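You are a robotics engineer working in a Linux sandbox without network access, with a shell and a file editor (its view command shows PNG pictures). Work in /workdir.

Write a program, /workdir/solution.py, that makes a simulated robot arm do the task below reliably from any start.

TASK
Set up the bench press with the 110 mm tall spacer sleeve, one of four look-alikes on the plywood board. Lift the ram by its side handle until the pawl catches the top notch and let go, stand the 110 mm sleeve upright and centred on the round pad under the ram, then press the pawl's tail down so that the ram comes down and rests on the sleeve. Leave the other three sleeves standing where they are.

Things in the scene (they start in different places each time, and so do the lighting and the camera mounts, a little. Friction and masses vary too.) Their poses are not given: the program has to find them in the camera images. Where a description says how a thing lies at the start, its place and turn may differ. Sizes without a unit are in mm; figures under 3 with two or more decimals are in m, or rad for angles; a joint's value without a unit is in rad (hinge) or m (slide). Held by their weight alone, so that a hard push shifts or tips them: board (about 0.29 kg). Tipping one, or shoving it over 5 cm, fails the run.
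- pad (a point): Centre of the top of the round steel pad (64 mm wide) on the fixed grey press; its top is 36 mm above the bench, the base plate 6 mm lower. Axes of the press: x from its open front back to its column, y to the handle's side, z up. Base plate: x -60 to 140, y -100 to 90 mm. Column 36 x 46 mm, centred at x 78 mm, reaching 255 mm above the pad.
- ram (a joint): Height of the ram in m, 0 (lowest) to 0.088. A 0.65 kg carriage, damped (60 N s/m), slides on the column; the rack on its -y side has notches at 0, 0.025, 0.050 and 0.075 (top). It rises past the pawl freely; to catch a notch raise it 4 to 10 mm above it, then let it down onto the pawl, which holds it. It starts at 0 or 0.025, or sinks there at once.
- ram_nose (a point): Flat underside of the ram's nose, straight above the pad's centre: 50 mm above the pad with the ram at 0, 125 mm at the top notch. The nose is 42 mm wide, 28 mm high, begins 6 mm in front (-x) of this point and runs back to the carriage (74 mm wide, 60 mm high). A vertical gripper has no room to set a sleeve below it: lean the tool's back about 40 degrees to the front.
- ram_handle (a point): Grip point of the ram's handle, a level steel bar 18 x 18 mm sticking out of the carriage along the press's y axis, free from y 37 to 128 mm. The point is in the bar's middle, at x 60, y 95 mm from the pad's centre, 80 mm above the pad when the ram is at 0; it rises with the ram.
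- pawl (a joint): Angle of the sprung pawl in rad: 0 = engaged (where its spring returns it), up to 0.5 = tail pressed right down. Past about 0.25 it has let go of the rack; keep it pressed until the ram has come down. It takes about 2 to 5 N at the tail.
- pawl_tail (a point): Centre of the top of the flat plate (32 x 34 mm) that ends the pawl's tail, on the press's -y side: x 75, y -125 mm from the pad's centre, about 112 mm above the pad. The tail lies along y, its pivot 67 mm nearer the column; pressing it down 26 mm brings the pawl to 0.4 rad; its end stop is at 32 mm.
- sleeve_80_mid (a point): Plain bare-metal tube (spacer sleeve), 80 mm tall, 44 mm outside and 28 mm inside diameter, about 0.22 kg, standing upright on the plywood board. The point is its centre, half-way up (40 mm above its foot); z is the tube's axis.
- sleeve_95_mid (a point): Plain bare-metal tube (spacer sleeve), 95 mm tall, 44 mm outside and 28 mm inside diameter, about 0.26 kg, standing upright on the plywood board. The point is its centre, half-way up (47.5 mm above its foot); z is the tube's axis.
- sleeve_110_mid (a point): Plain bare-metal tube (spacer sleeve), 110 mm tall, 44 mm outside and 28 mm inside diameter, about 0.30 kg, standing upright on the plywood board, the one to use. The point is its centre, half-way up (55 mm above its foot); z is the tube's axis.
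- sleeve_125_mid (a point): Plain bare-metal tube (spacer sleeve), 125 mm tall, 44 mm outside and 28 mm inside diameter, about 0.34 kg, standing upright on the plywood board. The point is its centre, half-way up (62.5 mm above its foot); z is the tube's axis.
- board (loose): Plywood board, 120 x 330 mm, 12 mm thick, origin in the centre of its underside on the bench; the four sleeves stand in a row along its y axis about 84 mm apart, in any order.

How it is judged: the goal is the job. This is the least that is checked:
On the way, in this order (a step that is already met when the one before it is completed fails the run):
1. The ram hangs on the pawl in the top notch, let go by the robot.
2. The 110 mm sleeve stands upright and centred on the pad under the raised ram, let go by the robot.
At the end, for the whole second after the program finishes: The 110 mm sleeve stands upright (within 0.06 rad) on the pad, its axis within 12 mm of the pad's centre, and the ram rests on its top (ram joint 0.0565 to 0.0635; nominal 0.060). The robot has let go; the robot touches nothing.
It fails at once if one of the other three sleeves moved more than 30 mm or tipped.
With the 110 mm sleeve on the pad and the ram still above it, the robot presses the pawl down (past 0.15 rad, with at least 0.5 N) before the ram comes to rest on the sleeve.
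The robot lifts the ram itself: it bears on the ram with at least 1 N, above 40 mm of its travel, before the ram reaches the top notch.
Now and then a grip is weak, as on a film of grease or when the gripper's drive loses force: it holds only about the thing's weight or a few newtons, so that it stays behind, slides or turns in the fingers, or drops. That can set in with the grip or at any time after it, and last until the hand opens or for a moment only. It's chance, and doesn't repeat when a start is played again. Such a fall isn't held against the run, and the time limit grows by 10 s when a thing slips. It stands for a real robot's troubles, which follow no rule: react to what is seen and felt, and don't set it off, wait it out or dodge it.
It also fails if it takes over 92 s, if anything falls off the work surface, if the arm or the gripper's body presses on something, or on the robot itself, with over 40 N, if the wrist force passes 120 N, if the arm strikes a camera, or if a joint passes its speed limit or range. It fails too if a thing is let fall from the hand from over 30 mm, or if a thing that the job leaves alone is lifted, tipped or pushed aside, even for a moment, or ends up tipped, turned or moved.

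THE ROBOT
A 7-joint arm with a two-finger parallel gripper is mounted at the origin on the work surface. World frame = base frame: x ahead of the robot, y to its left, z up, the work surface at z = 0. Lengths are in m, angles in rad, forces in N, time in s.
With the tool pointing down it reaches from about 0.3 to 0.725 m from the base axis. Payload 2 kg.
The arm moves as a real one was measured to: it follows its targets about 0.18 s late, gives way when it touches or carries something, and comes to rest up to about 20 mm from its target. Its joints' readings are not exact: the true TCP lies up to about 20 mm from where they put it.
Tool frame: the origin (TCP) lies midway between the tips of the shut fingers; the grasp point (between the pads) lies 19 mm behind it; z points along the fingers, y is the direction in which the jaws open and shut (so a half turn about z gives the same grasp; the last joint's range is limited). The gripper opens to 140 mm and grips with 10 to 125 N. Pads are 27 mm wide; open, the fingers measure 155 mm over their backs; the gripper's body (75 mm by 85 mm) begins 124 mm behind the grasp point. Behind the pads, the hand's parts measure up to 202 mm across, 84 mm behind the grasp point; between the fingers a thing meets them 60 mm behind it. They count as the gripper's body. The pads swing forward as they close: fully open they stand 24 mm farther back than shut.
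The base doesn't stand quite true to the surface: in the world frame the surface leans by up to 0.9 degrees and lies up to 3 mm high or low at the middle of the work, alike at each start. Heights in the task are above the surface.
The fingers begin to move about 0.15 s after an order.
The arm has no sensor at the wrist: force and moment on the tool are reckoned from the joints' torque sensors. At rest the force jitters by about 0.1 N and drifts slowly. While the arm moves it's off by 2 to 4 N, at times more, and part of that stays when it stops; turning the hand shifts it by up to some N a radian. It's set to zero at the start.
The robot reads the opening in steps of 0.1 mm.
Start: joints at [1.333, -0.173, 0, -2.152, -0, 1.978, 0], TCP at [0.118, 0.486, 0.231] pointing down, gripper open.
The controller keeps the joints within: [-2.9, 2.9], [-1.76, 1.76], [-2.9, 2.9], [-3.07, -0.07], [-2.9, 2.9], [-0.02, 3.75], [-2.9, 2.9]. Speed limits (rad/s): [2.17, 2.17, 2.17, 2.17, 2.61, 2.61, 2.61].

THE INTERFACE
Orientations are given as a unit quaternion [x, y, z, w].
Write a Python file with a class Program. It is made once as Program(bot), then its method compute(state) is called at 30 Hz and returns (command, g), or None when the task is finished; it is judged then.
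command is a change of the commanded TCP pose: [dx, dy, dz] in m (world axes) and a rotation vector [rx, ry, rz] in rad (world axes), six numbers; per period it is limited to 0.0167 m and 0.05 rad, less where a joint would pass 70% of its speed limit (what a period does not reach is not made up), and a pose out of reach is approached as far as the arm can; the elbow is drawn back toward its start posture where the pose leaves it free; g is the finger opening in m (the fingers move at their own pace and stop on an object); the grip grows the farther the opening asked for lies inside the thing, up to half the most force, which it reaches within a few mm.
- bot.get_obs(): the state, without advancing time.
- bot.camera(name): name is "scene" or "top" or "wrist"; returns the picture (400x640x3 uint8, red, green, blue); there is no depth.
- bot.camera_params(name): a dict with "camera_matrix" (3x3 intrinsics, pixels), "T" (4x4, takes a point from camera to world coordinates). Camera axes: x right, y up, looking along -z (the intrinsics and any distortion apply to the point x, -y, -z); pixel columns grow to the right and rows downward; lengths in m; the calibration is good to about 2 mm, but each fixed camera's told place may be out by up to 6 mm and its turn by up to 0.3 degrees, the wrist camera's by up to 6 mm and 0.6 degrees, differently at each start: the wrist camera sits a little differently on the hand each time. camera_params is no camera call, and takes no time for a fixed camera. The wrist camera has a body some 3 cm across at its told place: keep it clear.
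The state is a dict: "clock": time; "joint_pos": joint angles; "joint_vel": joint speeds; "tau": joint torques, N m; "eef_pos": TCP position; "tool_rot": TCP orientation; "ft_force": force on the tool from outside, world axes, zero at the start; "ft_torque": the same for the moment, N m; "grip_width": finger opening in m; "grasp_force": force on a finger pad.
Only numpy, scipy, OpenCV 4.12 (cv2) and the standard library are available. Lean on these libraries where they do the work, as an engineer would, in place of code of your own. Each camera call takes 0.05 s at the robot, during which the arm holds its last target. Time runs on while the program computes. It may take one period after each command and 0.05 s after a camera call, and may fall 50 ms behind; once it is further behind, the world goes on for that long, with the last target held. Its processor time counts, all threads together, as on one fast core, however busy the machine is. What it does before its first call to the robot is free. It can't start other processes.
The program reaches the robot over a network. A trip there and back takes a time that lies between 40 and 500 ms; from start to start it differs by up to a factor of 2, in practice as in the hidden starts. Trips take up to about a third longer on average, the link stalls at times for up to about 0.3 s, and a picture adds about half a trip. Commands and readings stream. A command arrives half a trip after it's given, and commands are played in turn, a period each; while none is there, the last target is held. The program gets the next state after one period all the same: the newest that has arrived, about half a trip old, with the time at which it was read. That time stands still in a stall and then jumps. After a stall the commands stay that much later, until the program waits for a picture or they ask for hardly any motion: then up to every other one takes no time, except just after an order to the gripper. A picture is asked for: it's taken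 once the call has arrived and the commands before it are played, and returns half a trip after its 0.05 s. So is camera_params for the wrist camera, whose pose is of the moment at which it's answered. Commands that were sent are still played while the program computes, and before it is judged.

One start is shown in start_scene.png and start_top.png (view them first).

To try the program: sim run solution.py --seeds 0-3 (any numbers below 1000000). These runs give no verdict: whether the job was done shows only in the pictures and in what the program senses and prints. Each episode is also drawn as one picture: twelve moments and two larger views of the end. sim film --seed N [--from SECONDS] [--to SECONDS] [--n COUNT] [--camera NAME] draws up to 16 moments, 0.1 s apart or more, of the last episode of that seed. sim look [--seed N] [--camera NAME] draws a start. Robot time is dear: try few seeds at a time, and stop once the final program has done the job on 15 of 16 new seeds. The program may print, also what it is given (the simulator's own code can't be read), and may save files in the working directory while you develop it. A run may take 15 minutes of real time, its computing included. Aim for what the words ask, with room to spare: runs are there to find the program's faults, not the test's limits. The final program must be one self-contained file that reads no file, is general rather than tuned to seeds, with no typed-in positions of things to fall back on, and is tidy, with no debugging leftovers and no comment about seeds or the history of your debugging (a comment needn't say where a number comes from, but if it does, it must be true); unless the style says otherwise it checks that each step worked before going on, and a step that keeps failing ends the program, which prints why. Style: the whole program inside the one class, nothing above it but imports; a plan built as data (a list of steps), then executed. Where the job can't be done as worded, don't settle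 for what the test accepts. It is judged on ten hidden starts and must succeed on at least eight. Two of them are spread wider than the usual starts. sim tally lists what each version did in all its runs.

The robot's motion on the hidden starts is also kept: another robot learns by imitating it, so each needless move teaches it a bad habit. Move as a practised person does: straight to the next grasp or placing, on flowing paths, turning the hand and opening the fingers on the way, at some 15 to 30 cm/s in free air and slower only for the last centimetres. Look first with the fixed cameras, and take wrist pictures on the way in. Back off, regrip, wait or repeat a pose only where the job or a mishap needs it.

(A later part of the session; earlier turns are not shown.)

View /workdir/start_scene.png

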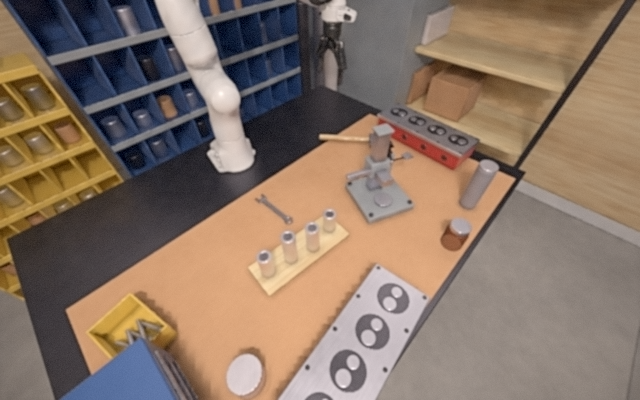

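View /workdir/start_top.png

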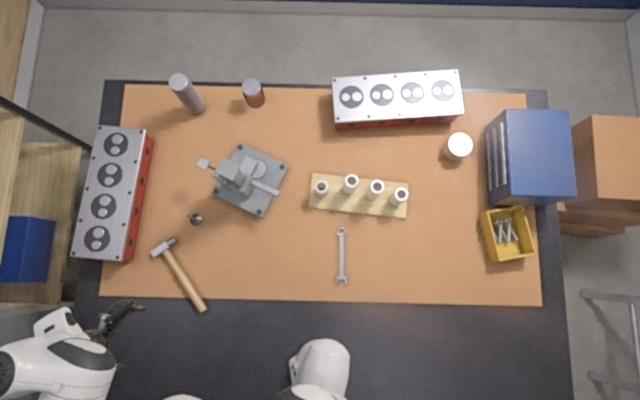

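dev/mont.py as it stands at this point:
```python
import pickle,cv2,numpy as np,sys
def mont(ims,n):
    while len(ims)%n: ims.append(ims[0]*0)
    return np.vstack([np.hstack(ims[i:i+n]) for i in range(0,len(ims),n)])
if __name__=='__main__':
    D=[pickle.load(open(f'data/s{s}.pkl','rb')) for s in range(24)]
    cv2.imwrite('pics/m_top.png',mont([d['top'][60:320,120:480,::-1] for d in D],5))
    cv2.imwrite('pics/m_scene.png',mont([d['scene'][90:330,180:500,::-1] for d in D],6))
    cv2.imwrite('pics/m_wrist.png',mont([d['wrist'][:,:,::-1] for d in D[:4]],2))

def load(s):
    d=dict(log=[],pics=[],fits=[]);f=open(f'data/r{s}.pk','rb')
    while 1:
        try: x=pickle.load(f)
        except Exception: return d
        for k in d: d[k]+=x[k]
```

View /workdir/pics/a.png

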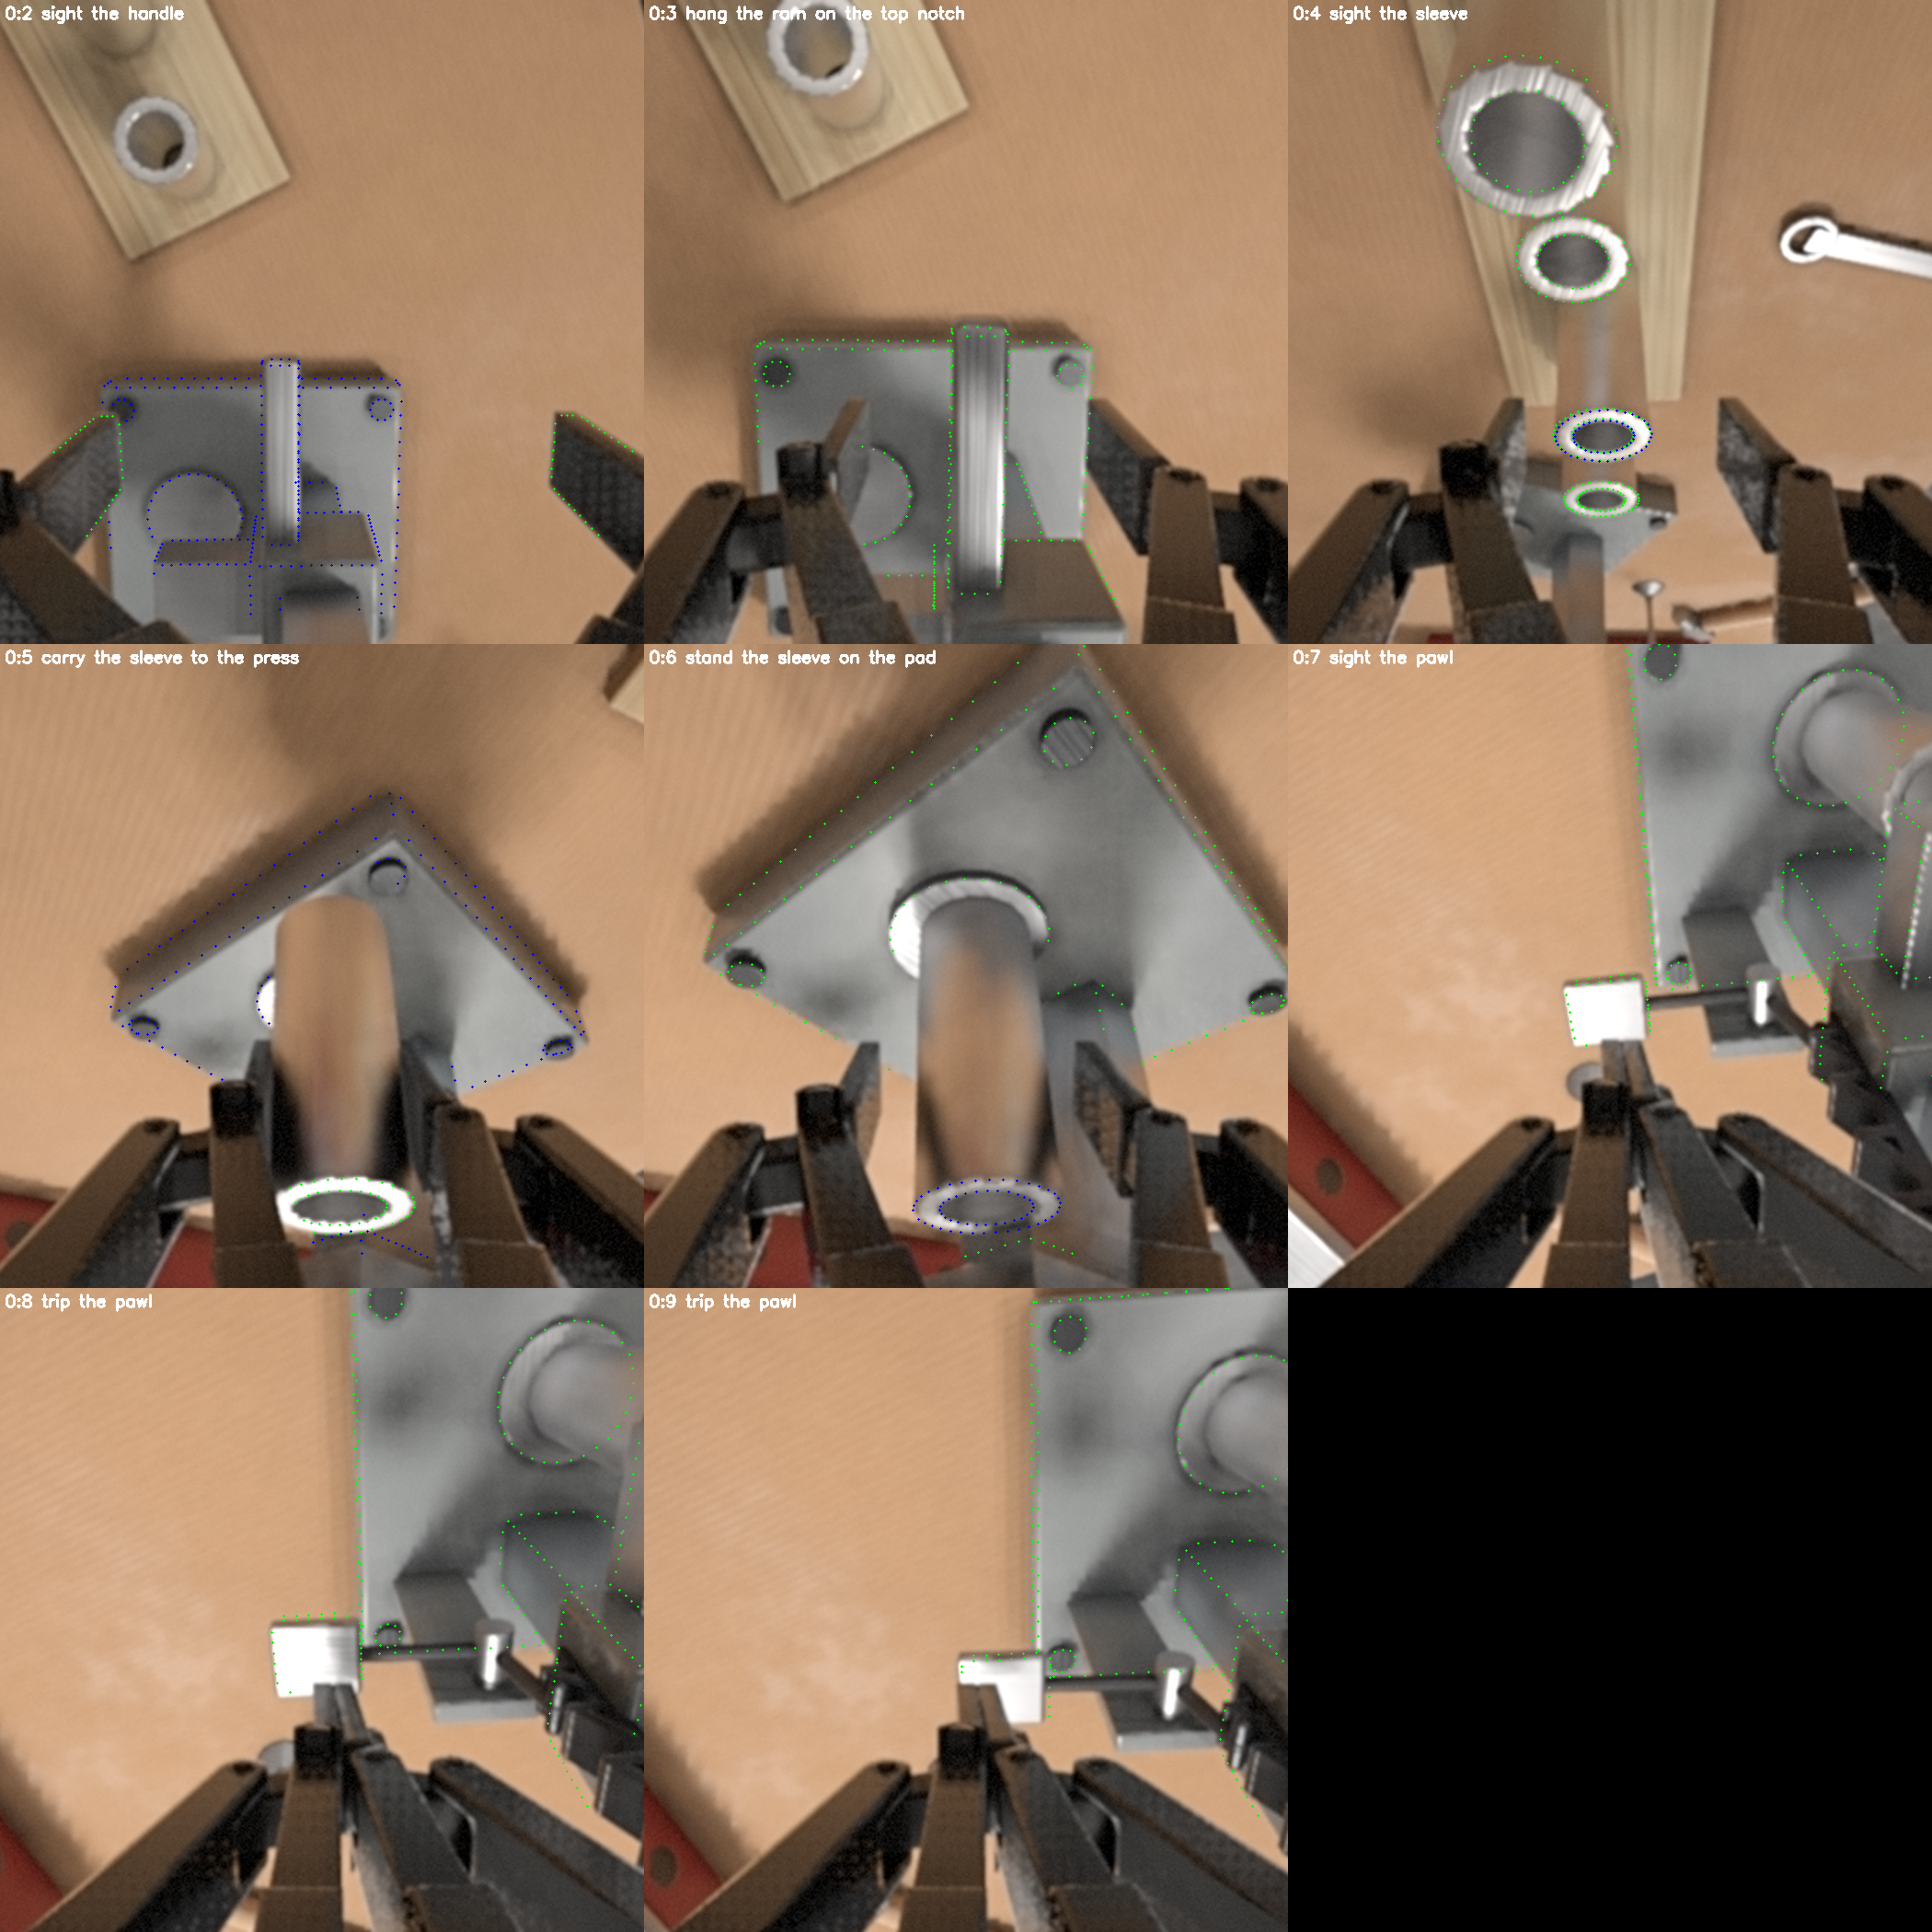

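```bash
cd /workdir; sim film --seed 0 --from 26.5 --to 37 --n 12 --camera wrist; python3 - <<'E'
import sys;sys.path.insert(0,'dev')
from mont import *
np.set_printoptions(precision=2,suppress=True,linewidth=200)
d=load(0)
for n,st,*_ in d['log'][::4]:
    if 24<st['clock']<27: print(round(st['clock'],2),st['joint_pos'],st['joint_vel'])
E
```

View /workdir/pics/part_0_0.png

View /workdir/pics/film_28_0.png

```text
picture: /workdir/pics/part_1_0.png
24.06 [-0.24  0.62  0.27 -1.58  0.47  1.81 -2.24] [ 0.01 -0.   -0.01 -0.    0.   -0.   -0.01]
24.06 [-0.24  0.62  0.27 -1.58  0.47  1.81 -2.24] [ 0.01 -0.   -0.01 -0.    0.   -0.   -0.01]
24.38 [-0.24  0.62  0.26 -1.58  0.47  1.81 -2.24] [-0.    0.   -0.02  0.    0.    0.   -0.01]
24.49 [-0.24  0.62  0.26 -1.58  0.47  1.81 -2.24] [ 0.    0.   -0.01  0.   -0.   -0.   -0.  ]
24.63 [-0.24  0.62  0.26 -1.57  0.47  1.81 -2.25] [-0.    0.   -0.04  0.08  0.    0.    0.  ]
24.77 [-0.24  0.62  0.25 -1.55  0.47  1.8  -2.25] [-0.02 -0.   -0.06  0.21  0.   -0.16  0.  ]
24.89 [-0.24  0.62  0.24 -1.52  0.47  1.77 -2.25] [-0.06  0.   -0.05  0.27 -0.   -0.27  0.  ]
25.03 [-0.25  0.62  0.24 -1.48  0.47  1.73 -2.25] [-0.08 -0.   -0.04  0.29 -0.   -0.31  0.  ]
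25.18 [-0.27  0.62  0.23 -1.44  0.47  1.69 -2.25] [-0.07  0.01 -0.03  0.31 -0.05 -0.32 -0.  ]
25.3 [-0.27  0.63  0.23 -1.39  0.45  1.64 -2.25] [ 0.03  0.12 -0.    0.56 -0.23 -0.45 -0.  ]
25.43 [-0.25  0.66  0.23 -1.29  0.41  1.57 -2.25] [ 0.28  0.33  0.01  1.02 -0.44 -0.61 -0.  ]
25.57 [-0.19  0.72  0.23 -1.12  0.34  1.48 -2.24] [ 0.49  0.53  0.01  1.26 -0.47 -0.63  0.08]
25.68 [-0.14  0.78  0.23 -0.99  0.3   1.41 -2.23] [ 0.54  0.62  0.    1.21 -0.43 -0.63  0.04]
25.83 [-0.05  0.88  0.23 -0.81  0.23  1.34 -2.23] [ 0.59  0.53 -0.    1.07 -0.32 -0.15 -0.  ]
25.95 [ 0.02  0.92  0.23 -0.72  0.2   1.34 -2.23] [ 0.57  0.15 -0.    0.43 -0.25  0.01 -0.  ]
26.12 [ 0.1   0.91  0.24 -0.71  0.17  1.36 -2.23] [ 0.39 -0.25  0.01 -0.38 -0.15  0.39  0.  ]
26.24 [ 0.14  0.86  0.24 -0.8   0.16  1.43 -2.23] [ 0.14 -0.55  0.06 -0.95 -0.06  0.58 -0.02]
26.92 [ 0.16  0.56  0.25 -1.28  0.15  1.61 -2.27] [ 0.   -0.   -0.05 -0.06  0.    0.02 -0.04]
```

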